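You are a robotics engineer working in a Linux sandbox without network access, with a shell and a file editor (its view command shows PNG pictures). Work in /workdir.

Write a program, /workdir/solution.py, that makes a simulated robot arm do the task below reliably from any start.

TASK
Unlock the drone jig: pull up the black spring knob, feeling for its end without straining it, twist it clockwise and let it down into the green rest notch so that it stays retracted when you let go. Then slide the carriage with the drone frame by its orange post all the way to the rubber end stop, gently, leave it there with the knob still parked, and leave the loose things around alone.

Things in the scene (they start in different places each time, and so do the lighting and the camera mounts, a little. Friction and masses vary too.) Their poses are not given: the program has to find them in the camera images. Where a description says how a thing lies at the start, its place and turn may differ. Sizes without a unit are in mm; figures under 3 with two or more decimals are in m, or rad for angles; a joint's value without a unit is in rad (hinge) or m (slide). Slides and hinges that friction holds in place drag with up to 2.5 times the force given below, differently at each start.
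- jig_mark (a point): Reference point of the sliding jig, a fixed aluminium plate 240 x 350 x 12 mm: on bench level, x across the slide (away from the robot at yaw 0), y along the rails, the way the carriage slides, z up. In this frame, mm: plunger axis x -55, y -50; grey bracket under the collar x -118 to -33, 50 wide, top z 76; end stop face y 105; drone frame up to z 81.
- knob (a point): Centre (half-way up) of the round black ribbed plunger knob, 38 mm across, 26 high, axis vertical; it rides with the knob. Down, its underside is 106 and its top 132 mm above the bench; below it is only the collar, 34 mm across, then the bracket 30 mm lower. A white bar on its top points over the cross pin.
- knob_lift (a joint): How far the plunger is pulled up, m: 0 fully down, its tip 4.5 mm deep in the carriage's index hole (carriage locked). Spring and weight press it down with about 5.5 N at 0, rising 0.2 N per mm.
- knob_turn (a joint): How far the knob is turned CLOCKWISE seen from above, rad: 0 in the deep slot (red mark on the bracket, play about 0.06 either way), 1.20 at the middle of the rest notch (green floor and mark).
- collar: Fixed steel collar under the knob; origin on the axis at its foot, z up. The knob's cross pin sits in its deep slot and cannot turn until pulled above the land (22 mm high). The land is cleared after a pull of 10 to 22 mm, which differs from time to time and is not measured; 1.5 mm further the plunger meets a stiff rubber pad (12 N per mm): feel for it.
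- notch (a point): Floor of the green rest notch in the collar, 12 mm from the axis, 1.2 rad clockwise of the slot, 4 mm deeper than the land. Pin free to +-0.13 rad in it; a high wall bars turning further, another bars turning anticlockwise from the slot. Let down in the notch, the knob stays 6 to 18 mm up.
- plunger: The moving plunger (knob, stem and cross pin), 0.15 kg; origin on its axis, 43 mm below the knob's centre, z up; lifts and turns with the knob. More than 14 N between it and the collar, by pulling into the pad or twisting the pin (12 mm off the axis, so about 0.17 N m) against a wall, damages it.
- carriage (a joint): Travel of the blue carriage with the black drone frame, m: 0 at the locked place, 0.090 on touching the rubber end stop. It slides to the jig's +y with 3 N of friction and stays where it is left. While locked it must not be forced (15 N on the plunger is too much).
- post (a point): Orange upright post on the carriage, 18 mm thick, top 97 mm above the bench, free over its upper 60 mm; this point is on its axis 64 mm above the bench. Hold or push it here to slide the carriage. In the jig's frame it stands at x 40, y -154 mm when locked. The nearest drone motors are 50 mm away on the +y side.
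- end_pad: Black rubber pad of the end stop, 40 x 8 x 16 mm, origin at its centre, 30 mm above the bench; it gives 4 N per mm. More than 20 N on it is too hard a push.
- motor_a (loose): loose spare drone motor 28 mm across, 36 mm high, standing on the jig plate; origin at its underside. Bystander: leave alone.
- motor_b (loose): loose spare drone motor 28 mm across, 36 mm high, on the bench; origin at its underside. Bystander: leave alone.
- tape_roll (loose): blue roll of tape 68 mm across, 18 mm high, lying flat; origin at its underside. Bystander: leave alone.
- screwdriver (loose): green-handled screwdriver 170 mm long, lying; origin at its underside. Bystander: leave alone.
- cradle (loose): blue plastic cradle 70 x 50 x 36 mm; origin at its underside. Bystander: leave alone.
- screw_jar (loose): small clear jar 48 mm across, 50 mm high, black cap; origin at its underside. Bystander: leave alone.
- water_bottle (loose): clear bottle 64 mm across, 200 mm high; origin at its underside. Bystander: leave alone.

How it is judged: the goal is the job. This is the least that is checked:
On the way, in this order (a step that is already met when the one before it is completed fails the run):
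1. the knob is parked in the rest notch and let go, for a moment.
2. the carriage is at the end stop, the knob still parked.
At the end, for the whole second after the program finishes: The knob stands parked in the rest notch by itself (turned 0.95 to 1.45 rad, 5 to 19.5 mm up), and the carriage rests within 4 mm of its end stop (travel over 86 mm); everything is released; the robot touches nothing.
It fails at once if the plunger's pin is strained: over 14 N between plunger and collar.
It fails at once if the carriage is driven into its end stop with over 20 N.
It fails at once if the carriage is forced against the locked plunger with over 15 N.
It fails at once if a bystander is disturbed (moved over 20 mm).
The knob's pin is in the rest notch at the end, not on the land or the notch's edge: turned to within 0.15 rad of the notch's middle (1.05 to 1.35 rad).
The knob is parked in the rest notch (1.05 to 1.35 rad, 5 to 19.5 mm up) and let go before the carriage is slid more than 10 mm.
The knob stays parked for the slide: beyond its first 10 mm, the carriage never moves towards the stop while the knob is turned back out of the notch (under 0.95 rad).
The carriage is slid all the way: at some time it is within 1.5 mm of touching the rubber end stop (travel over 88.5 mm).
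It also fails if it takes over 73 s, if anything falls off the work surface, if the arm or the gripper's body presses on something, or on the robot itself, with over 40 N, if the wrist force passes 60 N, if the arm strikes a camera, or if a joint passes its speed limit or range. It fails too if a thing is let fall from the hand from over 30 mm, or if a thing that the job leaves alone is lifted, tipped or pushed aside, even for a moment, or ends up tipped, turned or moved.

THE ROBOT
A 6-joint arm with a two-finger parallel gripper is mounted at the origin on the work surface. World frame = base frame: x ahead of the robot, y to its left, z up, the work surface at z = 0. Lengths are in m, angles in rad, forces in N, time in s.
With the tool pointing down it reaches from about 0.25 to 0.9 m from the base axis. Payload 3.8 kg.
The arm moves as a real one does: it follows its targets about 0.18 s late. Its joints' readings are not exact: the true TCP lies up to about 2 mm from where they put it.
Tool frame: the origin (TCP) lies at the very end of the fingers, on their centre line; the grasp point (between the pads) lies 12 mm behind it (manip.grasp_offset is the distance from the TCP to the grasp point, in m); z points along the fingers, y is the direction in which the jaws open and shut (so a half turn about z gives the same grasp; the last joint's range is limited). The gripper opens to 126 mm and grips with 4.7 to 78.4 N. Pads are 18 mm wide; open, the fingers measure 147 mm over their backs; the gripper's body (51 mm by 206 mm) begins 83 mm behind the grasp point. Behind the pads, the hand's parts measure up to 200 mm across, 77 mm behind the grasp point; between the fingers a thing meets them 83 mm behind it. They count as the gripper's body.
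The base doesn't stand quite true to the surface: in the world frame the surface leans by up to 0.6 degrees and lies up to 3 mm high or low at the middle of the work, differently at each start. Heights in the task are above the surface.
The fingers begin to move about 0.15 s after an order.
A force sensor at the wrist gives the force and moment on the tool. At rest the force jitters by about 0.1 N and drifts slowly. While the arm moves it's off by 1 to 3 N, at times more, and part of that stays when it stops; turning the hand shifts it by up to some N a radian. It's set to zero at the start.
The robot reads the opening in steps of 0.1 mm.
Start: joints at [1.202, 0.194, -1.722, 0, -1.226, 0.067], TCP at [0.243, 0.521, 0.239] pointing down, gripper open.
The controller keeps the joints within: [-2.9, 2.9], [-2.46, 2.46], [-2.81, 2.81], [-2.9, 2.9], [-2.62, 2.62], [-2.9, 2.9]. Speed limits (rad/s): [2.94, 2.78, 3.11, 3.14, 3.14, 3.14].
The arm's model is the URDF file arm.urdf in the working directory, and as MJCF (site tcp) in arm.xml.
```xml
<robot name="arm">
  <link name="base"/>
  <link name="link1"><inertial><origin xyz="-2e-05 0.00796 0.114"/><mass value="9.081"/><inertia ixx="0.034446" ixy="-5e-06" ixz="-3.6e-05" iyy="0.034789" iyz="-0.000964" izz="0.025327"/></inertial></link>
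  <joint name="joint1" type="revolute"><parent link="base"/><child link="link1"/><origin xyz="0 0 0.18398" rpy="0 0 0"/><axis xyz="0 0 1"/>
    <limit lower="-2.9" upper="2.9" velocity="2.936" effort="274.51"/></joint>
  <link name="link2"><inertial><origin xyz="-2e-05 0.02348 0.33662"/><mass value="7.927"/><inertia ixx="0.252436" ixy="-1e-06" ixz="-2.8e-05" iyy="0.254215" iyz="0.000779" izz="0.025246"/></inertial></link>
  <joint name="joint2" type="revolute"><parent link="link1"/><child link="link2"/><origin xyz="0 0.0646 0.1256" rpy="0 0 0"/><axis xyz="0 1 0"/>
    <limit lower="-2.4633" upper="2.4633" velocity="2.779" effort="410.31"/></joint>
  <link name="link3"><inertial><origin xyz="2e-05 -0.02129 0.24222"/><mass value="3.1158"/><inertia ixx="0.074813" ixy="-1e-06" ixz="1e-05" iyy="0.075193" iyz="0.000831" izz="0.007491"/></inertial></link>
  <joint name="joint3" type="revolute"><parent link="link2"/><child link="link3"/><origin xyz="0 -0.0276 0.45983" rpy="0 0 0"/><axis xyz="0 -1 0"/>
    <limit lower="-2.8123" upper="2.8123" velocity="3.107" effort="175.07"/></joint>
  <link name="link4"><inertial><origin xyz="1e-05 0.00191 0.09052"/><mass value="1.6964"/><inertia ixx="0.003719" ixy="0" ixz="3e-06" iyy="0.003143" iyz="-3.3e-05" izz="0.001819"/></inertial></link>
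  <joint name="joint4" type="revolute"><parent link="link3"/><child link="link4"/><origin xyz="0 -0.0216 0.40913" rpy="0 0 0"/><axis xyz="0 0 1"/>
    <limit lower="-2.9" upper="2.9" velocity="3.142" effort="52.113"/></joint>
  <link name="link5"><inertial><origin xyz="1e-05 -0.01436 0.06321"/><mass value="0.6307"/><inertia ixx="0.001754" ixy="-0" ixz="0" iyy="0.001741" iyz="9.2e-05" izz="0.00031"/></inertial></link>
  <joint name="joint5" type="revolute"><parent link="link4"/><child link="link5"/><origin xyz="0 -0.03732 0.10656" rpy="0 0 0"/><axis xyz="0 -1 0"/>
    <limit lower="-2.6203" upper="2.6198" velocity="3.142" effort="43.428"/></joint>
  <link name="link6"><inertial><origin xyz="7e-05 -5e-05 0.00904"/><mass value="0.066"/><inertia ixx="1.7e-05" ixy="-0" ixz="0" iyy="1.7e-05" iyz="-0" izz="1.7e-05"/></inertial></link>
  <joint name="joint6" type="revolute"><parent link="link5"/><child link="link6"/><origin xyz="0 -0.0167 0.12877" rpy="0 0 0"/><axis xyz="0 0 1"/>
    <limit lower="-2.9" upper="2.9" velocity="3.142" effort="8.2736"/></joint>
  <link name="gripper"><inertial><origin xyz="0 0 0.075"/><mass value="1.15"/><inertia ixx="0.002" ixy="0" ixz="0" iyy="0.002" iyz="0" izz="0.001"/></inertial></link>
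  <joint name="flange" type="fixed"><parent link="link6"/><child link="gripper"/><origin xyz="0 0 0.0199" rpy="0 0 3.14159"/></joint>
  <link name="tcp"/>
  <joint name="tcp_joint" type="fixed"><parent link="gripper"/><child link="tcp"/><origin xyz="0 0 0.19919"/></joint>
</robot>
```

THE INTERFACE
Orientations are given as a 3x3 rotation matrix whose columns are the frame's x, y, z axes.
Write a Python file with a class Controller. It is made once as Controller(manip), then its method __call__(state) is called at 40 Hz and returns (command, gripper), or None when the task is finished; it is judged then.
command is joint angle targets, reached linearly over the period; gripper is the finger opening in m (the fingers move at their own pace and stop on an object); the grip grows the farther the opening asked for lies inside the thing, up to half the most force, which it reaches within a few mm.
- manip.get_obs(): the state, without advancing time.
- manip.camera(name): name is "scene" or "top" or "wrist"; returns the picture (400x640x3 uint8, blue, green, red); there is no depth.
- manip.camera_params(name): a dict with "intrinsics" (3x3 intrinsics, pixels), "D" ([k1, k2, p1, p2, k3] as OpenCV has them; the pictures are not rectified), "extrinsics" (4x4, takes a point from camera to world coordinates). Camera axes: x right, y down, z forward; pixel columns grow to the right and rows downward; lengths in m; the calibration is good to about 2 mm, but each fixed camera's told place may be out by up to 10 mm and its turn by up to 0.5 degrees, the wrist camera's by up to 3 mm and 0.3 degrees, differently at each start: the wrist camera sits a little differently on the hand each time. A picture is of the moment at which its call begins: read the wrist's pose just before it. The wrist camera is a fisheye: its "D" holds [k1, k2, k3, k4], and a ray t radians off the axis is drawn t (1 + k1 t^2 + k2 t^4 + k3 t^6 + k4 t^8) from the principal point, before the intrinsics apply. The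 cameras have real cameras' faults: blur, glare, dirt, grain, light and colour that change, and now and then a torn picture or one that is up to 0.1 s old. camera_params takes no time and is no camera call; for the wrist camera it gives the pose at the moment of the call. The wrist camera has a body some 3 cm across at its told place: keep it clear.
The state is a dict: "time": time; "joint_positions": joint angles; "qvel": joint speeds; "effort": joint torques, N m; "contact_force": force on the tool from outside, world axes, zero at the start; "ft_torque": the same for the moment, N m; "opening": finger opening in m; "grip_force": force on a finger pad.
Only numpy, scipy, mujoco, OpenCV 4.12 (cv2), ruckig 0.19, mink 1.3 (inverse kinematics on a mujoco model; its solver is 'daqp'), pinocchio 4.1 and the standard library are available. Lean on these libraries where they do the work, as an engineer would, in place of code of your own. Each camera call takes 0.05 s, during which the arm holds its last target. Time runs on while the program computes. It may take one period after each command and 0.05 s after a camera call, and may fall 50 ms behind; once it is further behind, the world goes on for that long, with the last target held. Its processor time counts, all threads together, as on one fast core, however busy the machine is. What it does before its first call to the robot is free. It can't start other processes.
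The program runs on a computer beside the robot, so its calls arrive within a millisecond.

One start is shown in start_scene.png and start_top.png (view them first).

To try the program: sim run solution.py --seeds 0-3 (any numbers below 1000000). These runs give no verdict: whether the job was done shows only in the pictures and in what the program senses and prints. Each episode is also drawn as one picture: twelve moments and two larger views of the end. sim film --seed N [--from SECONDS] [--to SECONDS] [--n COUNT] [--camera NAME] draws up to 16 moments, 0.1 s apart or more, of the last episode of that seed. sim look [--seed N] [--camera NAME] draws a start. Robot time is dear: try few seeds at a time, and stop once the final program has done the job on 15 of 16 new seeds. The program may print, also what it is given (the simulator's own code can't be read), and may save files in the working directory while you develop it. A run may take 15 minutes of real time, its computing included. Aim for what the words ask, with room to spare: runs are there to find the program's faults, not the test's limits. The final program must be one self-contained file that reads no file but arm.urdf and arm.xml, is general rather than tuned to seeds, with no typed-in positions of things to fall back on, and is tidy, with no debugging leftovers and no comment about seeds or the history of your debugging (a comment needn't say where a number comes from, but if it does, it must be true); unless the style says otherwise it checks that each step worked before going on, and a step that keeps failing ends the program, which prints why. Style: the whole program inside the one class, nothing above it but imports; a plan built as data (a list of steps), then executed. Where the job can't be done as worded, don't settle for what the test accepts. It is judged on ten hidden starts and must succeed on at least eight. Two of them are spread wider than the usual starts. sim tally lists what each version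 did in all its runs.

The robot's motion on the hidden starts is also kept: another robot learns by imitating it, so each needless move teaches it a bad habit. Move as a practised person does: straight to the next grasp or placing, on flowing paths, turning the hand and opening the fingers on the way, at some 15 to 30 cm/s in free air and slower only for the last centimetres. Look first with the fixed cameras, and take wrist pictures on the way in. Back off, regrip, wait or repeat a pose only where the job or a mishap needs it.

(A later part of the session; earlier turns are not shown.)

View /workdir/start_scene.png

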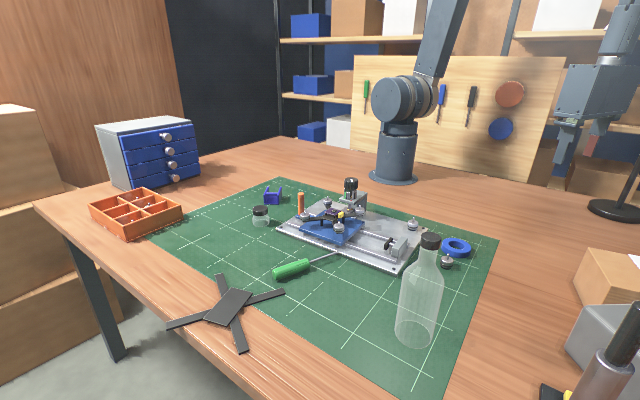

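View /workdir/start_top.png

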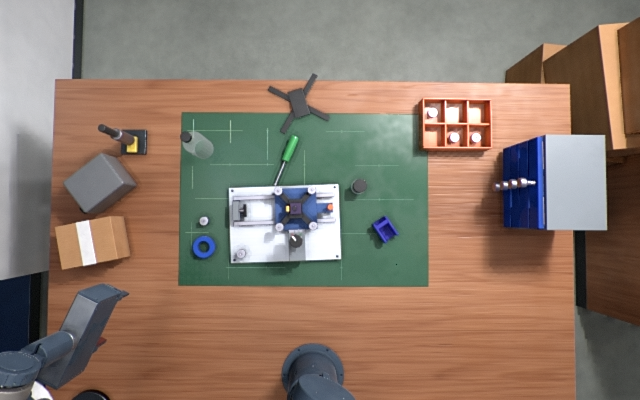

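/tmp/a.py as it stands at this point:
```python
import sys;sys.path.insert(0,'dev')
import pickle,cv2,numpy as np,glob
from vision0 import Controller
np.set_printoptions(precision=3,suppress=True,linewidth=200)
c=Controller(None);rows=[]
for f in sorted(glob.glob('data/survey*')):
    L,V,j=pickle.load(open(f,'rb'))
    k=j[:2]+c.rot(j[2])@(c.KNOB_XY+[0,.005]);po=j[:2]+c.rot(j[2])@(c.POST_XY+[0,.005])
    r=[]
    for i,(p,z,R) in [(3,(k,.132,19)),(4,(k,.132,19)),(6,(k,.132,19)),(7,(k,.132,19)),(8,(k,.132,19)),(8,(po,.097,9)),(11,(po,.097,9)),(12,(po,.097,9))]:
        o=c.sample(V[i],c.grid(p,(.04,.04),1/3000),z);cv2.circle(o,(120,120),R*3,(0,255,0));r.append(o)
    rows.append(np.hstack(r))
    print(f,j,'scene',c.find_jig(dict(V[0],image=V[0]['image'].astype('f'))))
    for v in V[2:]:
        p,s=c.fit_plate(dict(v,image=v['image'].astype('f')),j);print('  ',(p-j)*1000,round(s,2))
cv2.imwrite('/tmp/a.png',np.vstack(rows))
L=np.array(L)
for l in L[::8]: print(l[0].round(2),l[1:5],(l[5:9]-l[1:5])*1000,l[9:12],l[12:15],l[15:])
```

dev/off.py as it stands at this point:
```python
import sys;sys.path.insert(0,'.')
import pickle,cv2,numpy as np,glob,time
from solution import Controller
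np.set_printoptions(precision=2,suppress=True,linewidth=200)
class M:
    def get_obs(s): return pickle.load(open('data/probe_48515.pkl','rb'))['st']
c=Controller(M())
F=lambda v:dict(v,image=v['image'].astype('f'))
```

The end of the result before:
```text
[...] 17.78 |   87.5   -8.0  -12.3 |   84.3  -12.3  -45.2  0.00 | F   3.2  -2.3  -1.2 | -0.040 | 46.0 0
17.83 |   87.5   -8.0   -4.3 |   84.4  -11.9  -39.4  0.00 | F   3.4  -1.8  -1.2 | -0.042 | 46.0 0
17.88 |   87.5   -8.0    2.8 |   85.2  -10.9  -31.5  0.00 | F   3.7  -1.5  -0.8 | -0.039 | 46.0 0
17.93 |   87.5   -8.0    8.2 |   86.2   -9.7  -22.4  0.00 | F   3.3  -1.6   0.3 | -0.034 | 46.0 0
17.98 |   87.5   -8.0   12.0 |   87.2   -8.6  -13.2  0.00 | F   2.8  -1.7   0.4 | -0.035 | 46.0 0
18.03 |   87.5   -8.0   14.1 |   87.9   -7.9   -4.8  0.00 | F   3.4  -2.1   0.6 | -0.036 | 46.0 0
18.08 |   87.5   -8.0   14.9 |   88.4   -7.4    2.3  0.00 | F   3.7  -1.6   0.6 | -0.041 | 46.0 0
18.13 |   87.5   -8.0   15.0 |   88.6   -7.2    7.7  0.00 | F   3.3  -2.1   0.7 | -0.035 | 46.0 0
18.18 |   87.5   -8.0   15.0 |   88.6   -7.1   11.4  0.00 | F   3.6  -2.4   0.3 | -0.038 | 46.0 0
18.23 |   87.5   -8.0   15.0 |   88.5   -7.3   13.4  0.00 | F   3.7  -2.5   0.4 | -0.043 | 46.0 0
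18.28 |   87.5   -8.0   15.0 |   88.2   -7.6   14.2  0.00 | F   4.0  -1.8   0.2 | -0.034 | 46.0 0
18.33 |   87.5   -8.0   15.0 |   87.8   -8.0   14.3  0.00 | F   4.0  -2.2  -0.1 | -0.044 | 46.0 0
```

```bash
cd /workdir; cat > dev/ident_tail.py <<'E'

import pickle
Base=Controller
class Controller(Base):
    def __init__(s,m):
        s.log=[];s.dq=np.zeros(6);super().__init__(m)
    def execute(s,plan):
        s.move_to([.44,.1,.2,1.0],.28);yield from s.follow();yield from s.pause(.6)
        for v,T in ((.012,2),(-.012,3),(0,1.0)):
            for _ in range(int(T*40)):
                s.dq=s.dq+v*.025;yield
        for d in (.02,-.02,.03,-.03):
            s.dq=s.dq+d;yield from s.pause(.8)
    def __call__(s,st):
        r=super().__call__(st)
        if r is None:
            pickle.dump(np.array(s.log),open('data/id_%d.pkl'%(s.manip.camera_params('top')['extrinsics'][0,3]*1e5),'wb'));return
        s.log.append(np.r_[st['time'],r[0]+s.dq,st['joint_positions'],st['qvel'],st['effort']])
        return r[0]+s.dq,r[1]
E
cp solution.py dev/v1.py; cat solution.py dev/ident_tail.py > dev/ident.py; sim run dev/ident.py --seeds 0-1
cat > /tmp/a.py <<'E'
import pickle,numpy as np,mujoco
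m=mujoco.MjModel.from_xml_path('arm.xml');d=mujoco.MjData(m)
L=pickle.load(open('data/id_48515.pkl','rb'));i0=np.searchsorted(L[:,0],2.6);q0=L[i0,1:7]
f=lambda v,p:' '.join(p%x for x in v)
for i,l in enumerate(L):
    if i%(1 if 8.7<l[0]<10.2 else 6):continue
    d.qpos[:]=l[7:13];mujoco.mj_forward(m,d)
    print('%5.2f %6.1f|'%(l[0],(l[2]-q0[1])*1e3),f((l[7:13]-q0)*1e3,'%7.2f'),'|',f(l[19:25]-d.qfrc_bias,'%6.2f'))
E
python /tmp/a.py
```

```text
seed 0: ran (13.3 s)
  peaks (forces smoothed over 0.04 s; joint_speed as a share of its limit): {'wrist_N': 2.05, 'joint_speed': 0.21}
seed 1: ran (13.3 s)
  peaks (forces smoothed over 0.04 s; joint_speed as a share of its limit): {'wrist_N': 2.05, 'joint_speed': 0.21}
seed 0 drawn, picture: /workdir/pics/film_8_0.png
seed 1 drawn, picture: /workdir/pics/film_8_1.png
2 run
 0.00  228.0|  893.03  229.56  325.77    0.08  -98.35  758.02 |  -0.05 -17.09  -0.17  -0.01  -0.04   0.00
 0.15  221.9|  893.03  229.56  325.76    0.08  -98.35  758.03 |  -2.85 -28.00  -7.41  -0.02   1.01  -0.05
 0.30  197.9|  891.63  225.86  321.46    0.09  -98.02  754.93 | -29.38 -45.35 -18.89  -0.07   3.05  -0.54
 0.45  157.1|  872.14  206.07  294.77    0.09  -90.05  738.35 | -33.93 -49.67 -18.85  -0.10   2.71  -0.56
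 0.60  111.9|  829.26  169.09  247.45    0.08  -79.69  705.63 | -32.24 -42.53 -15.85  -0.13   2.75  -0.58
 0.75   71.3|  770.74  124.56  192.27    0.08  -68.89  659.48 | -29.80 -33.08 -12.33  -0.12   2.79  -0.59
 0.90   36.2|  704.05   82.30  140.68    0.08  -59.24  605.13 | -29.94 -29.84 -11.29  -0.12   2.79  -0.59
 1.05    7.6|  631.29   45.29   95.73    0.07  -51.06  544.39 | -30.78 -27.89 -10.75  -0.12   2.78  -0.60
 1.20  -13.9|  552.75   14.36   57.95    0.08  -44.01  477.80 | -31.49 -25.70 -10.23  -0.12   2.79  -0.60
 1.35  -27.3|  468.84   -9.61   27.71    0.08  -37.54  405.87 | -31.93 -23.40  -9.69  -0.12   2.80  -0.61
 1.50  -32.1|  380.33  -25.81    5.31    0.07  -31.14  329.42 | -32.04 -21.15  -9.17  -0.13   2.80  -0.61
 1.65  -28.0|  288.37  -33.58   -9.01    0.08  -24.43  249.59 | -31.79 -19.09  -8.65  -0.12   2.80  -0.62
 1.80  -16.4|  194.43  -34.20  -15.15    0.07  -17.20  167.94 | -29.75   8.26  -7.89  -0.13   2.80  -0.62
 1.95   -5.1|  104.94  -31.79  -15.34    0.06   -9.99   91.73 | -16.19  38.16   0.83  -0.13   2.75  -0.59
 2.10   -0.2|   38.98  -20.98  -15.28    0.06   -4.68   36.83 |  -6.29  23.58  13.00  -0.12   2.81  -0.55
 2.25   -0.0|    7.09  -10.94   -9.09    0.06   -1.54    9.51 |  -4.12  24.37  10.51  -0.15   2.74  -0.53
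 2.40   -0.0|    1.39   -4.04   -2.75    0.07   -0.43    1.86 | -14.11  22.75   8.69  -0.18   2.72  -0.52
 2.55   -0.0|    1.37   -1.50   -1.37    0.07   -0.21    0.31 | -15.65  25.09  10.29  -0.22   2.75  -0.52
 2.70   -0.0|    1.37   -0.63   -0.68    0.07   -0.10    0.04 | -18.35  25.90  10.21  -0.25   2.75  -0.52
 2.85    0.9|    1.15   -0.26   -0.26    0.07   -0.04   -0.01 | -17.54  26.24  10.23  -0.27   2.76  -0.52
 3.00    2.7|    0.46    0.42    0.41    0.07    0.64   -0.01 | -13.27  27.61  10.79   0.44   2.79  -0.23
 3.15    4.5|    0.46    2.16    2.18    0.07    2.22   -0.00 |  -4.01  26.62  10.34   2.23   2.77   0.57
 3.30    6.3|    0.46    4.03    4.01    0.07    3.97    2.78 |   9.22  26.46  10.36   4.88   2.77   0.52
 3.45    8.1|    0.88    5.81    5.77    4.19    5.76    5.13 |  19.48  26.51  10.40   3.95   2.77   0.52
 3.60    9.9|    4.75    7.59    7.57    6.80    7.57    7.23 |  16.43  26.60  10.37   3.90   2.76   0.53
 3.75   11.7|    8.44    9.37    9.37    8.99    9.37    9.18 |  15.95  26.63  10.37   3.89   2.76   0.53
 3.90   13.5|   11.01   11.17   11.17   10.97   11.17   11.07 |  16.15  26.60  10.38   3.90   2.77   0.52
 4.05   15.3|   12.98   12.97   12.97   12.86   12.97   12.92 |  16.31  26.61  10.37   3.90   2.77   0.52
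 4.20   17.1|   14.80   14.77   14.77   14.72   14.77   14.74 |  16.37  26.62  10.37   3.90   2.76   0.53
 4.35   18.9|   16.58   16.57   16.57   16.54   16.57   16.56 |  16.39  26.63  10.37   3.90   2.76   0.53
 4.50   20.7|   18.37   18.37   18.37   18.36   18.37   18.36 |  16.38  26.64  10.38   3.90   2.76   0.52
 4.65   22.5|   20.17   20.17   20.17   20.16   20.17   20.17 |  16.38  26.65  10.38   3.90   2.77   0.53
 4.80   23.7|   21.97   21.97   21.97   21.97   21.97   21.97 |  16.38  26.66  10.38   3.90   2.77   0.53
 4.95   21.9|   23.36   23.40   23.39   23.18   23.21   23.12 |  14.55  23.51   9.23   3.83   2.69   0.52
 5.10   20.1|   23.37   23.42   23.40   23.18   23.20   23.12 |   7.15  13.00   5.05   2.83   1.85   0.14
 5.25   18.3|   23.37   23.42   23.41   23.18   23.20   22.79 |  -4.46  -4.37  -2.22   0.82   0.16  -0.53
 5.40   16.5|   23.37   23.42   23.40   23.18   23.20   19.93 | -20.08 -27.86 -12.19  -2.03  -2.22  -0.53
 5.55   14.7|   20.66   21.24   20.20   22.19   20.26   17.62 | -17.46 -29.62 -10.43  -4.10  -2.74  -0.53
 5.70   12.9|   16.65   16.75   16.17   17.50   16.86   15.55 | -16.18 -25.57  -9.86  -3.93  -2.81  -0.52
 5.85   11.1|   13.76   13.77   13.93   14.58   14.28   13.60 | -16.29 -26.15 -10.47  -3.92  -2.81  -0.52
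 6.00    9.3|   11.65   11.75   11.87   12.22   12.06   11.72 | -16.48 -26.83 -10.38  -3.93  -2.81  -0.53
 6.15    7.5|    9.80    9.89    9.92   10.13   10.05    9.88 | -16.56 -26.91 -10.39  -3.93  -2.82  -0.53
 6.30    5.7|    8.01    8.05    8.07    8.19    8.14    8.06 | -16.59 -26.87 -10.42  -3.93  -2.82  -0.53
 6.45    3.9|    6.23    6.23    6.25    6.31    6.29    6.24 | -16.60 -26.87 -10.41  -3.93  -2.82  -0.53
 6.60    2.1|    4.43    4.43    4.44    4.47    4.46    4.44 | -16.59 -26.88 -10.42  -3.93  -2.82  -0.53
 6.75    0.3|    2.63    2.63    2.63    2.65    2.65    2.63 | -16.59 -26.86 -10.41  -3.94  -2.82  -0.52
 6.90   -1.5|    0.83    0.82    0.83    0.84    0.84    0.83 | -16.59 -26.85 -10.41  -3.93  -2.82  -0.52
 7.05   -3.3|   -0.97   -0.97   -0.97   -0.96   -0.96   -0.97 | -16.58 -26.85 -10.41  -3.94  -2.82  -0.53
 7.20   -5.1|   -2.77   -2.78   -2.77   -2.77   -2.77   -2.77 | -16.59 -26.83 -10.41  -3.93  -2.82  -0.52
 7.35   -6.9|   -4.57   -4.58   -4.57   -4.57   -4.57   -4.57 | -16.59 -26.83 -10.41  -3.93  -2.81  -0.53
 7.50   -8.7|   -6.37   -6.38   -6.37   -6.37   -6.37   -6.37 | -16.59 -26.82 -10.41  -3.93  -2.82  -0.53
 7.65  -10.5|   -8.17   -8.18   -8.17   -8.17   -8.17   -8.17 | -16.59 -26.81 -10.42  -3.93  -2.82  -0.53
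 7.80  -12.0|   -9.97   -9.98   -9.97   -9.97   -9.97   -9.97 | -16.58 -26.80 -10.41  -3.93  -2.82  -0.52
 7.95  -12.0|  -11.56  -11.59  -11.58  -11.48  -11.49  -11.45 | -15.67 -25.20  -9.85  -3.90  -2.79  -0.52
 8.10  -12.0|  -12.00  -12.01  -11.95  -11.90  -11.90  -11.90 | -16.12 -26.01 -10.20  -3.91  -2.81  -0.53
 8.25  -12.0|  -12.00  -12.01  -11.95  -11.99  -11.98  -11.99 | -16.09 -25.84 -10.26  -3.91  -2.81  -0.52
 8.40  -12.0|  -12.00  -12.01  -11.95  -12.00  -12.00  -12.00 | -16.06 -25.80 -10.28  -3.92  -2.81  -0.52
 8.55  -12.0|  -12.00  -12.01  -11.95  -12.00  -12.00  -12.00 | -16.06 -25.76 -10.29  -3.92  -2.80  -0.53
 8.70  -12.0|  -12.00  -12.01  -11.95  -12.00  -12.00  -12.00 | -16.06 -25.74 -10.29  -3.91  -2.81  -0.53
 8.72  -12.0|  -12.00  -12.01  -11.95  -12.00  -12.00  -12.00 | -16.05 -25.73 -10.28  -3.92  -2.81  -0.53
 8.75  -12.0|  -12.00  -12.01  -11.95  -12.00  -12.00  -12.00 | -16.06 -25.73 -10.28  -3.92  -2.81  -0.53
 8.78  -12.0|  -12.00  -12.01  -11.95  -12.00  -12.00  -12.00 | -16.05 -25.72 -10.28  -3.92  -2.81  -0.52
 8.80    8.0|  -12.00  -12.01  -11.95  -12.00  -12.00  -12.00 | -16.06 -25.71 -10.29  -3.92  -2.81  -0.52
 8.82    8.0|  -12.00  -12.01  -11.95  -12.00  -12.00  -12.00 | -16.05 -25.71 -10.28  -3.91  -2.81  -0.52
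 8.85    8.0|  -12.00  -12.01  -11.95  -12.00  -12.00  -12.00 |  -8.37 -15.60  -6.96  -3.43  -2.40  -0.41
 8.88    8.0|  -12.00  -12.01  -11.95  -12.00  -12.00  -12.00 |  17.94  19.65   5.28  -1.28  -0.58   0.26
 8.90    8.0|  -11.80  -11.96  -11.93  -12.02  -12.01  -10.95 |  29.22  41.64  14.71   1.11   1.42   0.60
 8.93    8.0|  -10.92  -11.44  -11.57  -12.01  -12.03   -7.93 |  28.84  47.35  18.30   3.47   3.40   0.53
 8.95    8.0|   -9.44  -10.30  -10.50  -11.74  -11.14   -5.18 |  25.00  44.59  18.44   4.91   3.73   0.53
 8.97    8.0|   -7.58   -8.64   -8.73   -9.73   -8.62   -2.77 |  20.87  38.87  16.37   4.42   3.18   0.53
 9.00    8.0|   -5.58   -6.67   -6.55   -6.92   -5.65   -0.72 |  17.41  32.63  13.57   3.94   2.76   0.53
 9.03    8.0|   -3.62   -4.58   -4.13   -4.32   -3.06    0.97 |  15.06  27.27  10.82   3.77   2.60   0.53
 9.05    8.0|   -1.81   -2.54   -1.76   -2.25   -1.03    2.34 |  13.76  23.39   8.60   3.77   2.58   0.53
 9.07    8.0|   -0.21   -0.66    0.39   -0.62    0.51    3.45 |  13.23  20.90   7.17   3.81   2.61   0.53
 9.10    8.0|    1.16    0.98    2.20    0.69    1.73    4.33 |  13.19  19.70   6.45   3.84   2.61   0.53
 9.12    8.0|    2.31    2.37    3.64    1.77    2.71    5.03 |  13.42  19.42   6.38   3.84   2.63   0.53
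 9.15    8.0|    3.26    3.49    4.69    2.67    3.50    5.59 |  13.77  19.79   6.76   3.86   2.65   0.52
 9.18    8.0|    4.04    4.38    5.42    3.42    4.14    6.04 |  14.16  20.53   7.41   3.86   2.67   0.52
 9.20    8.0|    4.68    5.07    5.87    4.04    4.67    6.39 |  14.52  21.47   8.17   3.86   2.69   0.52
 9.22    8.0|    5.20    5.59    6.14    4.57    5.10    6.67 |  14.84  22.44   8.92   3.86   2.72   0.53
 9.25    8.0|    5.63    5.97    6.28    5.02    5.46    6.89 |  15.10  23.34   9.56   3.86   2.74   0.53
 9.28    8.0|    5.99    6.26    6.36    5.40    5.77    7.07 |  15.32  24.13  10.05   3.87   2.74   0.53
 9.30    8.0|    6.29    6.48    6.41    5.73    6.04    7.22 |  15.48  24.77  10.38   3.87   2.75   0.52
 9.32    8.0|    6.55    6.65    6.47    6.00    6.27    7.34 |  15.61  25.27  10.56   3.87   2.76   0.52
 9.35    8.0|    6.76    6.79    6.55    6.24    6.47    7.44 |  15.71  25.64  10.62   3.88   2.76   0.52
 9.38    8.0|    6.94    6.90    6.64    6.45    6.65    7.51 |  15.78  25.89  10.59   3.87   2.75   0.52
 9.40    8.0|    7.10    7.01    6.76    6.63    6.82    7.58 |  15.83  26.06  10.51   3.88   2.76   0.52
 9.43    8.0|    7.24    7.10    6.90    6.78    6.96    7.64 |  15.88  26.16  10.40   3.88   2.75   0.53
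 9.45    8.0|    7.36    7.19    7.04    6.92    7.08    7.68 |  15.90  26.20  10.29   3.88   2.75   0.53
 9.47    8.0|    7.46    7.27    7.18    7.04    7.19    7.72 |  15.93  26.21  10.20   3.88   2.75   0.52
 9.50    8.0|    7.54    7.35    7.31    7.14    7.28    7.75 |  15.95  26.21  10.14   3.89   2.75   0.52
 9.53    8.0|    7.62    7.43    7.42    7.24    7.36    7.78 |  15.97  26.19  10.11   3.88   2.75   0.52
 9.55    8.0|    7.68    7.50    7.52    7.32    7.43    7.81 |  15.99  26.17  10.10   3.88   2.74   0.52
 9.57    8.0|    7.74    7.57    7.60    7.39    7.50    7.83 |  15.99  26.15  10.10   3.88   2.75   0.53
 9.60  -12.0|    7.79    7.63    7.67    7.47    7.55    7.85 |  16.01  26.13  10.12   3.88   2.76   0.52
 9.62  -12.0|    7.83    7.68    7.71    7.52    7.60    7.87 |  16.02  26.11  10.15   3.88   2.75   0.53
 9.65  -12.0|    7.85    7.73    7.75    7.55    7.63    7.87 |   8.81  16.90   7.05   3.45   2.38   0.41
 9.68  -12.0|    7.85    7.72    7.74    7.55    7.62    7.87 | -17.45 -18.18  -5.12   1.32   0.58  -0.25
 9.70  -12.0|    7.67    7.69    7.74    7.57    7.64    6.85 | -29.11 -41.09 -14.55  -1.03  -1.40  -0.60
 9.72  -12.0|    6.82    7.25    7.38    7.56    7.65    3.85 | -28.99 -47.50 -18.19  -3.36  -3.35  -0.53
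 9.75  -12.0|    5.38    6.19    6.34    7.43    6.93    1.11 | -25.20 -45.22 -18.26  -5.05  -3.84  -0.54
 9.78  -12.0|    3.56    4.61    4.58    5.58    4.48   -1.29 | -21.19 -39.73 -16.29  -4.52  -3.27  -0.53
 9.80  -12.0|    1.59    2.70    2.41    2.77    1.50   -3.34 | -17.72 -33.64 -13.47  -3.98  -2.81  -0.53
 9.82  -12.0|   -0.35    0.65    0.02    0.16   -1.10   -5.02 | -15.34 -28.20 -10.81  -3.79  -2.64  -0.53
 9.85  -12.0|   -2.16   -1.36   -2.32   -1.92   -3.11   -6.39 | -14.00 -24.21  -8.65  -3.79  -2.62  -0.53
 9.88  -12.0|   -3.75   -3.22   -4.44   -3.54   -4.65   -7.49 | -13.46 -21.55  -7.28  -3.82  -2.65  -0.53
 9.90  -12.0|   -5.11   -4.87   -6.22   -4.82   -5.85   -8.37 | -13.41 -20.19  -6.62  -3.86  -2.66  -0.53
 9.93  -12.0|   -6.26   -6.27   -7.63   -5.88   -6.81   -9.07 | -13.64 -19.76  -6.57  -3.88  -2.68  -0.52
 9.95  -12.0|   -7.21   -7.41   -8.67   -6.76   -7.59   -9.62 | -13.99 -20.01  -6.96  -3.89  -2.69  -0.52
 9.97  -12.0|   -7.99   -8.32   -9.38   -7.50   -8.23  -10.06 | -14.37 -20.69  -7.60  -3.89  -2.72  -0.53
10.00  -12.0|   -8.63   -9.03   -9.84   -8.12   -8.74  -10.42 | -14.73 -21.56  -8.33  -3.89  -2.74  -0.52
10.03  -12.0|   -9.16   -9.56  -10.11   -8.64   -9.17  -10.69 | -15.05 -22.50  -9.03  -3.90  -2.76  -0.53
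10.05  -12.0|   -9.59   -9.96  -10.26   -9.08   -9.52  -10.91 | -15.31 -23.39  -9.63  -3.90  -2.78  -0.53
10.07  -12.0|   -9.96  -10.26  -10.35   -9.45   -9.82  -11.10 | -15.52 -24.19 -10.09  -3.90  -2.80  -0.52
10.10  -12.0|  -10.26  -10.49  -10.41   -9.77  -10.08  -11.24 | -15.68 -24.86 -10.40  -3.89  -2.80  -0.52
10.12  -12.0|  -10.51  -10.66  -10.48  -10.05  -10.31  -11.35 | -15.81 -25.38 -10.56  -3.90  -2.81  -0.53
10.15  -12.0|  -10.74  -10.80  -10.56  -10.28  -10.51  -11.45 | -15.91 -25.77 -10.61  -3.91  -2.80  -0.53
10.18  -12.0|  -10.92  -10.91  -10.67  -10.48  -10.68  -11.53 | -15.97 -26.06 -10.58  -3.91  -2.81  -0.52
10.20  -12.0|  -11.09  -11.01  -10.79  -10.65  -10.84  -11.59 | -16.03 -26.25 -10.51  -3.91  -2.81  -0.53
10.35  -12.0|  -11.68  -11.50  -11.53  -11.33  -11.45  -11.81 | -16.17 -26.39 -10.14  -3.92  -2.80  -0.53
10.50   18.0|  -10.98  -11.28  -11.43  -11.57  -11.67   -8.75 |  40.04  61.05  22.44   3.51   3.47   0.56
10.65   18.0|    6.51    5.96    7.29    6.45    7.68   10.39 |  10.39  16.40   5.08   3.74   2.48   0.52
10.80   18.0|   15.00   15.65   16.21   13.99   14.52   16.06 |  13.61  19.40   7.94   3.84   2.68   0.53
10.95   18.0|   16.83   16.71   16.28   16.32   16.52   17.41 |  15.78  26.39  11.35   3.87   2.75   0.52
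11.10   18.0|   17.45   17.17   16.96   17.22   17.30   17.76 |  16.02  26.38  10.39   3.88   2.76   0.52
11.25  -12.0|   17.77   17.65   17.98   17.59   17.67   17.88 |   5.09  12.17   5.09   3.21   2.16   0.36
11.40  -12.0|    5.37    6.70    6.11    5.29    4.10    0.00 | -15.19 -30.44 -11.67  -3.72  -2.59  -0.53
11.55  -12.0|   -7.43   -8.08   -9.25   -6.40   -7.20   -8.97 | -12.24 -15.29  -5.48  -3.86  -2.65  -0.53
11.70  -12.0|  -10.46  -10.65  -10.23   -9.79  -10.03  -11.14 | -15.63 -25.26 -10.74  -3.90  -2.80  -0.53
11.85  -12.0|  -11.28  -10.97  -10.52  -11.00  -11.07  -11.69 | -16.22 -26.75 -11.25  -3.90  -2.84  -0.52
```

```bash
cd /workdir; cat > dev/fitpid.py <<'E'
import pickle,numpy as np,mujoco
from scipy.signal import lfilter
from scipy.optimize import minimize
from scipy.interpolate import CubicSpline
np.set_printoptions(precision=3,suppress=True,linewidth=200)
m=mujoco.MjModel.from_xml_path('arm.xml');d=mujoco.MjData(m)
def bias(q,v):
    d.qpos[:]=q;d.qvel[:]=v;mujoco.mj_forward(m,d);return d.qfrc_bias.copy()
def ref(L,delay,tau,tau2=0):
    t=np.arange(0,L[-1,0],.001)
    tt=np.c_[L[:,0]+1e-6,L[:,0]+.0249].ravel();c=L[:,1:7];cc=np.stack([np.vstack([c[:1],c[:-1]]),c],1).reshape(-1,6)
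    u=np.stack([np.interp(t-delay,tt,cc[:,j]) for j in range(6)],1)
    for T in (tau,tau2):
        if T>0:a=np.exp(-.001/T);u=lfilter([1-a],[1,-a],u-u[0],axis=0)+u[0]
    return t,u
if __name__=='__main__':
  for f in ('48515','47286'):
    L=pickle.load(open(f'data/id_{f}.pkl','rb'));E=L[:,19:25]-np.array([bias(l[7:13],l[13:19]) for l in L])
    def fit(p,show=False):
        t,r=ref(L,*p);S=CubicSpline(L[:,0],L[:,7:13]);q=S(t);i=np.searchsorted(t,L[4:-1,0]-1e-5);tot=0
        rd=np.gradient(r,.001,axis=0);I=np.cumsum(r-q,0)*.001;v=S(t,1)
        for j in range(6):
            A=np.c_[(r-q)[i,j],I[i,j],rd[i,j],-v[i,j],np.ones(len(i)),t[i]];y=E[4:-1,j]
            k=t[i]>2.5;x=np.linalg.lstsq(A[k],y[k],rcond=None)[0];e=(A[k]@x-y[k]).std();tot+=e/y.std()
            if show:print(j,x,round(e,3),round((A@x-y).std(),3))
        return tot
    r=minimize(fit,[.04,.12],method='Nelder-Mead');print(r.x);fit(r.x,True)
    print('fric',E[np.searchsorted(L[:,0],4.6)],E[np.searchsorted(L[:,0],7.5)])
  J=np.zeros((6,6));mujoco.mj_jacSite(m,d,J[:3],J[3:],0);print(d.qpos,np.linalg.inv(J))
E
python dev/fitpid.py
```

```text
[0.045 0.124]
0 [ 4125.203 15331.693   189.997   248.047    80.21      0.013] 1.012 20.789
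1 [ 6459.397 23466.605   238.817   359.653  -150.847    -0.034] 1.352 44.593
2 [ 2653.209 10102.277    70.294   117.316   -31.703     0.053] 0.37 10.388
3 [ 741.241 2992.002    3.57    15.356    0.376    0.002] 0.078 0.113
4 [ 614.721 2497.54     3.614   13.272   -6.085    0.003] 0.066 1.313
5 [ 314.741 1375.956    0.426    5.454    3.579    0.002] 0.038 1.03
fric [16.38  26.652 10.374  3.898  2.768  0.526] [-16.588 -26.817 -10.408  -3.931  -2.824  -0.527]
[0.045 0.124]
0 [ 4125.261 15327.8     189.821   247.979    80.437     0.014] 1.01 20.902
1 [ 6463.248 23463.372   238.248   359.598  -107.419    -0.038] 1.349 38.483
2 [ 2653.929 10100.524    70.175   117.344   -30.971     0.052] 0.369 10.232
3 [ 741.175 2990.789    3.523   15.324    0.384    0.002] 0.079 0.118
4 [ 614.938 2497.366    3.568   13.263   -6.082    0.003] 0.067 1.317
5 [ 314.933 1374.007    0.415    5.458    3.585    0.002] 0.038 1.032
fric [16.375 27.019 10.513  3.899  2.799  0.53 ] [-16.595 -26.375 -10.299  -3.926  -2.79   -0.531]
[ 0.298 -0.047 -2.061 -0.011 -1.139 -0.703] [[-0.66   2.151  0.    -0.747 -0.229  0.009]
 [ 2.185  0.468 -1.055 -0.168  0.763 -0.009]
 [ 2.084  0.449  1.141 -0.041  0.756 -0.01 ]
 [-0.009  0.028  0.012  1.042  0.325 -0.013]
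 [ 0.109 -0.004 -2.196  0.179 -0.945  0.011]
 [-0.655  2.139 -0.028 -1.192 -0.378 -0.985]]
```

```bash
cd /workdir; cat > dev/t_fing.py <<'E'
from off import *
rows=[]
def tv(v,q):
    p,R=c.forward_kinematics(q);T=np.eye(4);T[:3,:3]=R;T[:3,3]=p;return dict(v,extrinsics=np.linalg.inv(T)@v['extrinsics'])
S=[]
for f in sorted(glob.glob('data/probe*')):
    D=pickle.load(open(f,'rb'));S.append((tv(dict(D['wrist'][0],image=D['wrist'][1]),D['st']['joint_positions']),.126))
for f in sorted(glob.glob('data/survey*')):
    L,V,j=pickle.load(open(f,'rb'))
    for i in (5,7):S.append((tv(V[i],V[i]['st']['joint_positions']),.1))
L,V,_,_=pickle.load(open('data/run_48515.pkl','rb'))
for v in V[1:3]:S.append((tv(v,v['q']),v['opening']))
if __name__=='__main__':
  for v,o in S:
    print(v['extrinsics'][:3,3]*1e3)
    im=c.sample(v,c.grid((0,0),(.03,.095),.0002),0.)
    im=(255*(im/255.)**.7).astype(np.uint8)
    for s in (1,-1):
        for x in (9,-9):cv2.circle(im,(int(475+s*o*2500),150+x*5),2,(0,255,0),-1)
    rows.append(im)
  cv2.imwrite('/tmp/a.png',np.vstack([np.hstack(rows[i:i+2]) for i in range(0,10,2)]))
E
python dev/t_fing.py
```

View /tmp/a.png

```text
[  69.58  -18.69 -179.44]
[  69.58  -18.69 -179.44]
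[  69.58  -18.69 -179.44]
[  69.58  -18.69 -179.45]
[  69.59  -18.69 -179.44]
[  69.59  -18.69 -179.44]
[  69.58  -18.69 -179.45]
[  69.58  -18.69 -179.45]
[  69.58  -18.69 -179.45]
[  69.58  -18.69 -179.45]
```

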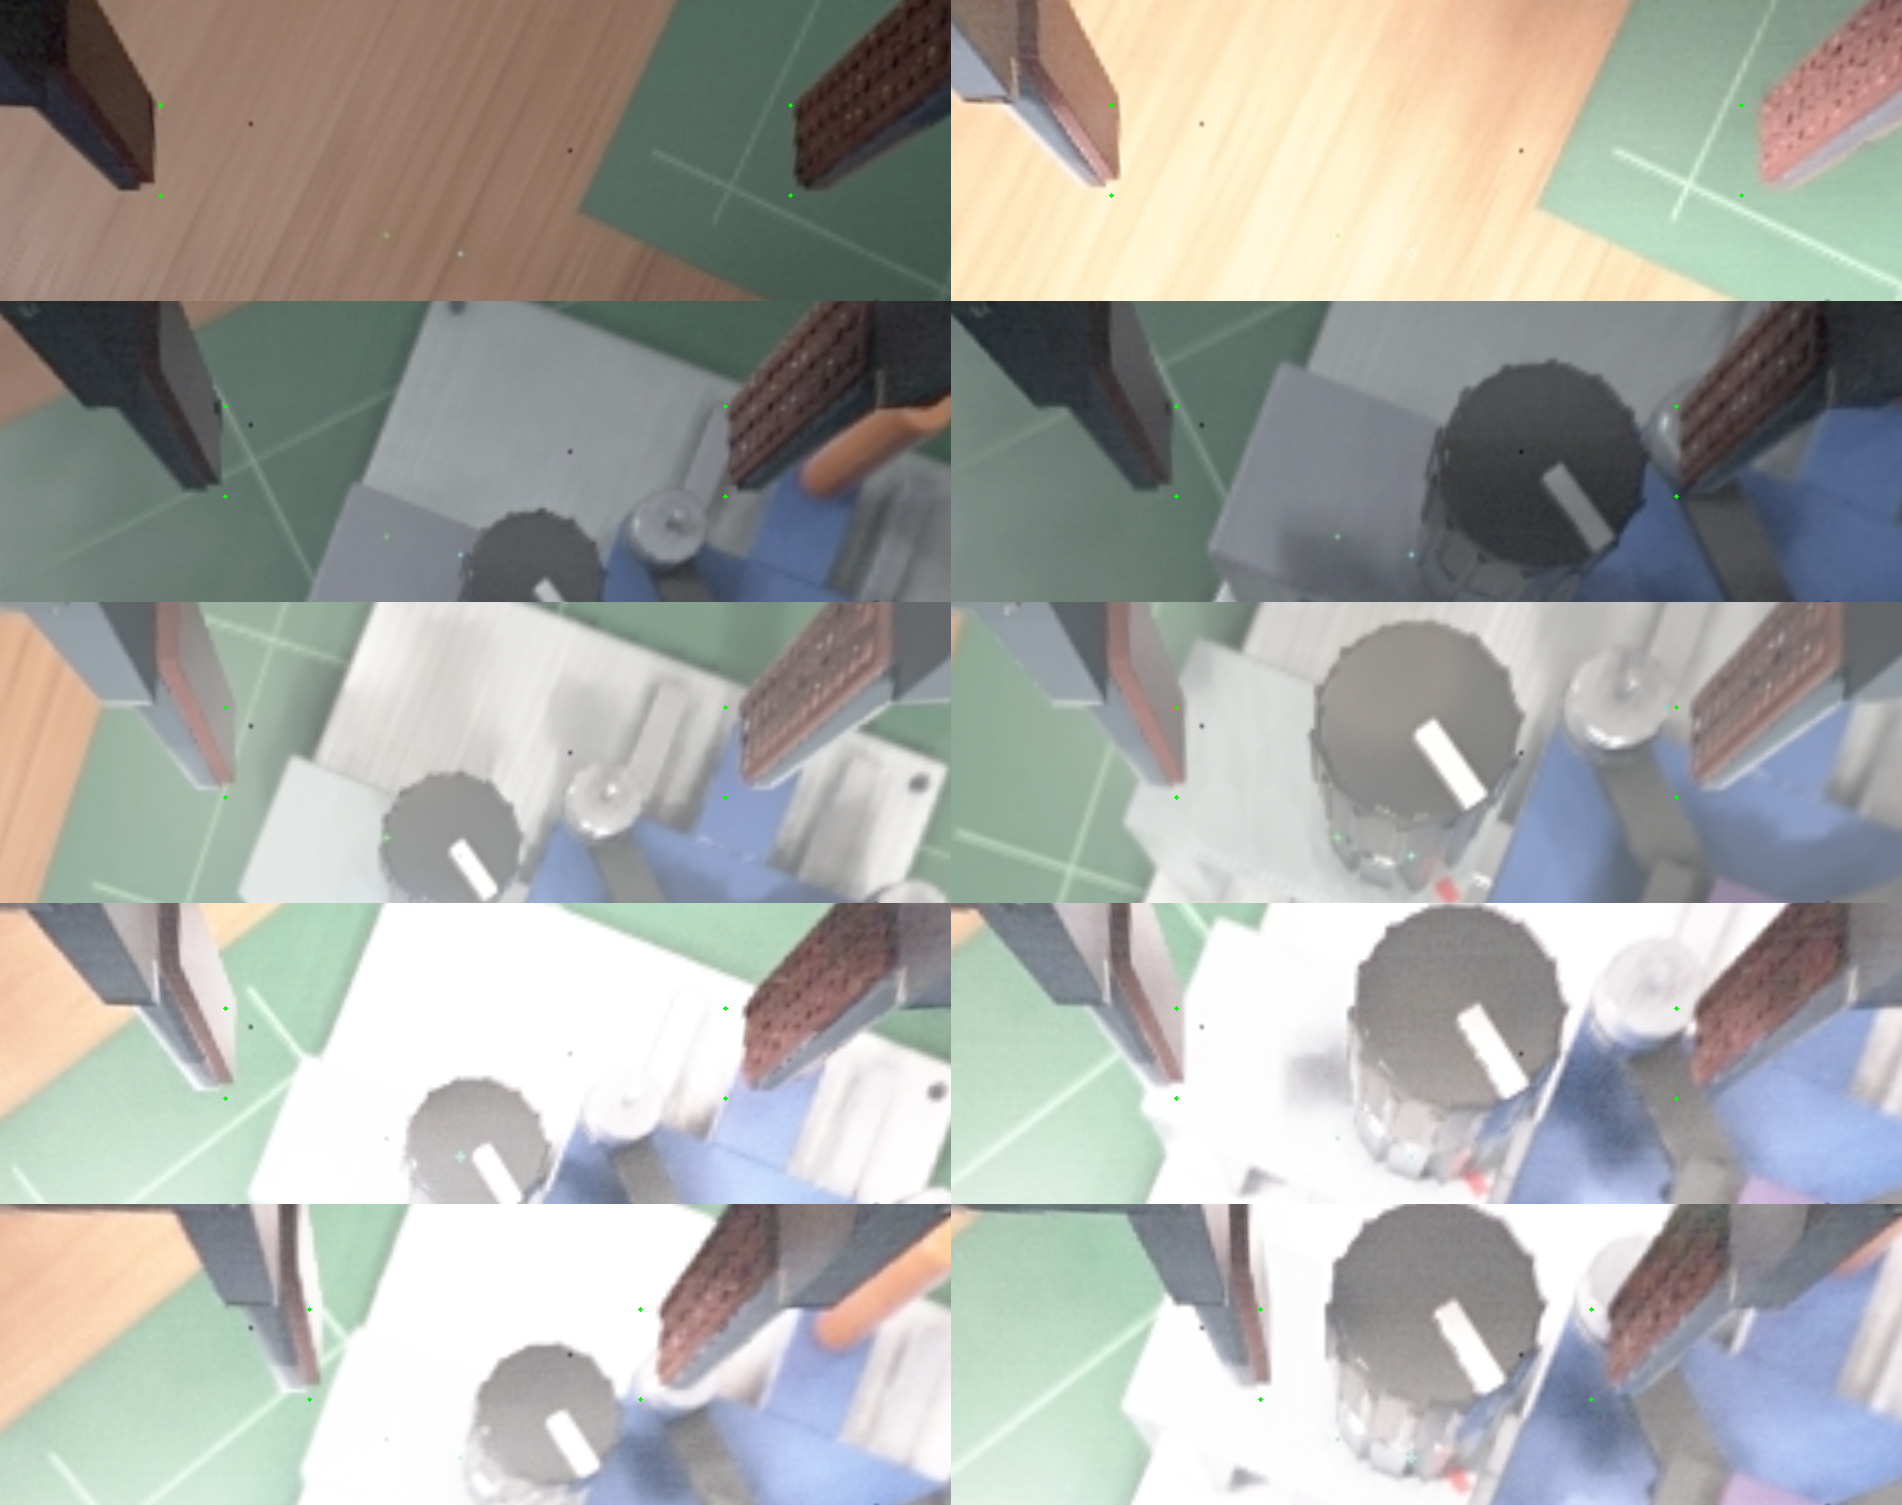

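```bash
cd /workdir; mkdir -p data/wrist; for s in $(seq 0 47); do f=$(sim look --seed $s --camera wrist | sed 's/picture: //'); mv $f data/wrist/$s.png; done
cat > dev/t_fing2.py <<'E'
from t_fing import *
P=lambda *a:np.array([((y-150)/5000,(x-475)/5000) for x,y in a])
O=[P((110,22),(154,98),(153,181),(120,189),(55,125)),P((875,21),(796,103),(797,182),(815,188),(900,137))]
print([o*1000 for o in O])
def cal(v):
    cell=.00025;out=[]
    for o in O:
        centre=o.mean(0);area=c.grid(centre,(.032,.024),cell)
        im=cv2.GaussianBlur(np.sqrt(c.sample(v,area,0.)),(0,0),2);gx,gy=np.gradient(im,axis=(0,1))
        n=24;score=0
        for a,b in zip(o[:-1],o[1:]):
            d=b-a;ac=gx*d[1]-gy*d[0]
            cells=np.round((np.linspace(a,b,20)-area[0,0])/cell).astype(int)
            score=score+np.linalg.norm(sum(ac[i-n:i+n+1,j-n:j+n+1] for i,j in cells),axis=-1)**.5
        out.append((np.array(np.unravel_index(score.argmax(),score.shape))-n)*cell)
    return np.array(out)
R=[];T=[]
for s in range(48):
    v=F(dict(S[0][0],image=cv2.imread(f'data/wrist/{s}.png')));t=time.time();r=cal(v);R.append(r*1e3);print(s,r.mean(0)*1e3,(r[1]-r[0])*1e3,round(time.time()-t,3))
    for o,d in zip(O,r):
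        im=c.sample(v,c.grid(o.mean(0),(.02,.02),.00025),0.).astype(np.uint8)
        cv2.polylines(im,[np.round((o+d-o.mean(0))[:,::-1]*4000+80).astype(np.int32)],False,(255,0,255));T.append(im)
R=np.array(R);print('mean',R.mean(0),'sd',R.mean(1).std(0),(R[:,1]-R[:,0]).std(0))
cv2.imwrite('/tmp/a.png',np.vstack([np.hstack(T[i:i+12]) for i in range(0,96,12)]))
E
python dev/t_fing2.py
```

View /tmp/a.png

```text
[array([[-25.6, -73. ],
       [-10.4, -64.2],
       [  6.2, -64.4],
       [  7.8, -71. ],
       [ -5. , -84. ]]), array([[-25.8,  80. ],
       [ -9.4,  64.2],
       [  6.4,  64.4],
       [  7.6,  68. ],
       [ -2.6,  85. ]])]
0 [-0.5   2.88] [ 1.   -0.25] 0.012
1 [ 0.62 -0.12] [ 0.25 -0.25] 0.012
2 [-0.5  2.5] [-0.5 -1. ] 0.012
3 [1.75 2.12] [0.   0.25] 0.012
4 [3.25 1.5 ] [ 0.5 -2. ] 0.012
5 [4.5  2.38] [ 0.5  -1.75] 0.012
6 [1.13 3.12] [1.25 1.25] 0.012
7 [1.63 1.25] [0.25 0.  ] 0.012
8 [0.88 1.25] [-0.25  0.  ] 0.012
9 [1.75 3.25] [ 0.5 -0.5] 0.012
10 [ 0.88 -0.25] [ 1.25 -1.5 ] 0.012
11 [-0.12  2.88] [ 0.25 -1.25] 0.012
12 [2.25 1.88] [0.5  0.75] 0.012
13 [1.38 3.88] [0.25 0.25] 0.012
14 [0.62 2.62] [ 0.25 -0.25] 0.011
15 [ 1.63 -0.75] [0.25 1.  ] 0.011
16 [-0.38  1.75] [-0.25  0.5 ] 0.011
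17 [3.62 2.  ] [1.25 1.  ] 0.011
18 [-0.38  2.88] [0.25 1.25] 0.011
19 [1.5  0.38] [ 0.   -0.75] 0.011
20 [1.63 2.25] [0.25 0.5 ] 0.011
21 [2.75 2.38] [0.   0.25] 0.012
22 [1.38 2.38] [ 0.25 -1.25] 0.012
23 [0.   2.75] [0.  1.5] 0.012
24 [ 4.63 -0.62] [ 0.25 -1.25] 0.012
25 [0.88 0.  ] [ 0.25 -0.5 ] 0.012
26 [-0.75  1.25] [0. 0.] 0.012
27 [2.62 3.88] [ 0.25 -1.25] 0.012
28 [4.12 0.62] [-0.25 -1.25] 0.012
29 [-0.25  2.38] [1.   0.25] 0.012
30 [1.13 1.75] [ 0.75 -1.5 ] 0.011
31 [3.38 4.5 ] [-0.25  0.  ] 0.011
32 [1.63 1.63] [-0.25  0.25] 0.012
33 [5.   1.88] [ 0.   -0.75] 0.012
34 [0.12 1.  ] [ 0.25 -0.5 ] 0.011
35 [1.   2.12] [ 1.5  -1.75] 0.012
36 [3. 3.] [ 0.5 -1.5] 0.012
37 [1.63 1.13] [ 0.25 -1.75] 0.012
38 [0.   2.62] [ 0.   -0.25] 0.012
39 [3.12 3.25] [ 0.75 -0.5 ] 0.012
40 [ 2.25 -0.5 ] [ 0.5 -2.5] 0.012
41 [2.62 2.38] [0.25 1.25] 0.012
42 [1.88 0.75] [ 0.25 -0.5 ] 0.012
43 [4.   2.12] [0.5  0.25] 0.011
44 [0.5  0.38] [0.   0.75] 0.011
45 [0.75 1.88] [ 0.5  -1.25] 0.011
46 [4.12 1.75] [1.25 0.  ] 0.011
47 [3.62 1.63] [-0.25 -1.75] 0.011
mean [[1.55 2.02]
 [1.88 1.64]] sd [1.53 1.2 ] [0.45 0.98]
```

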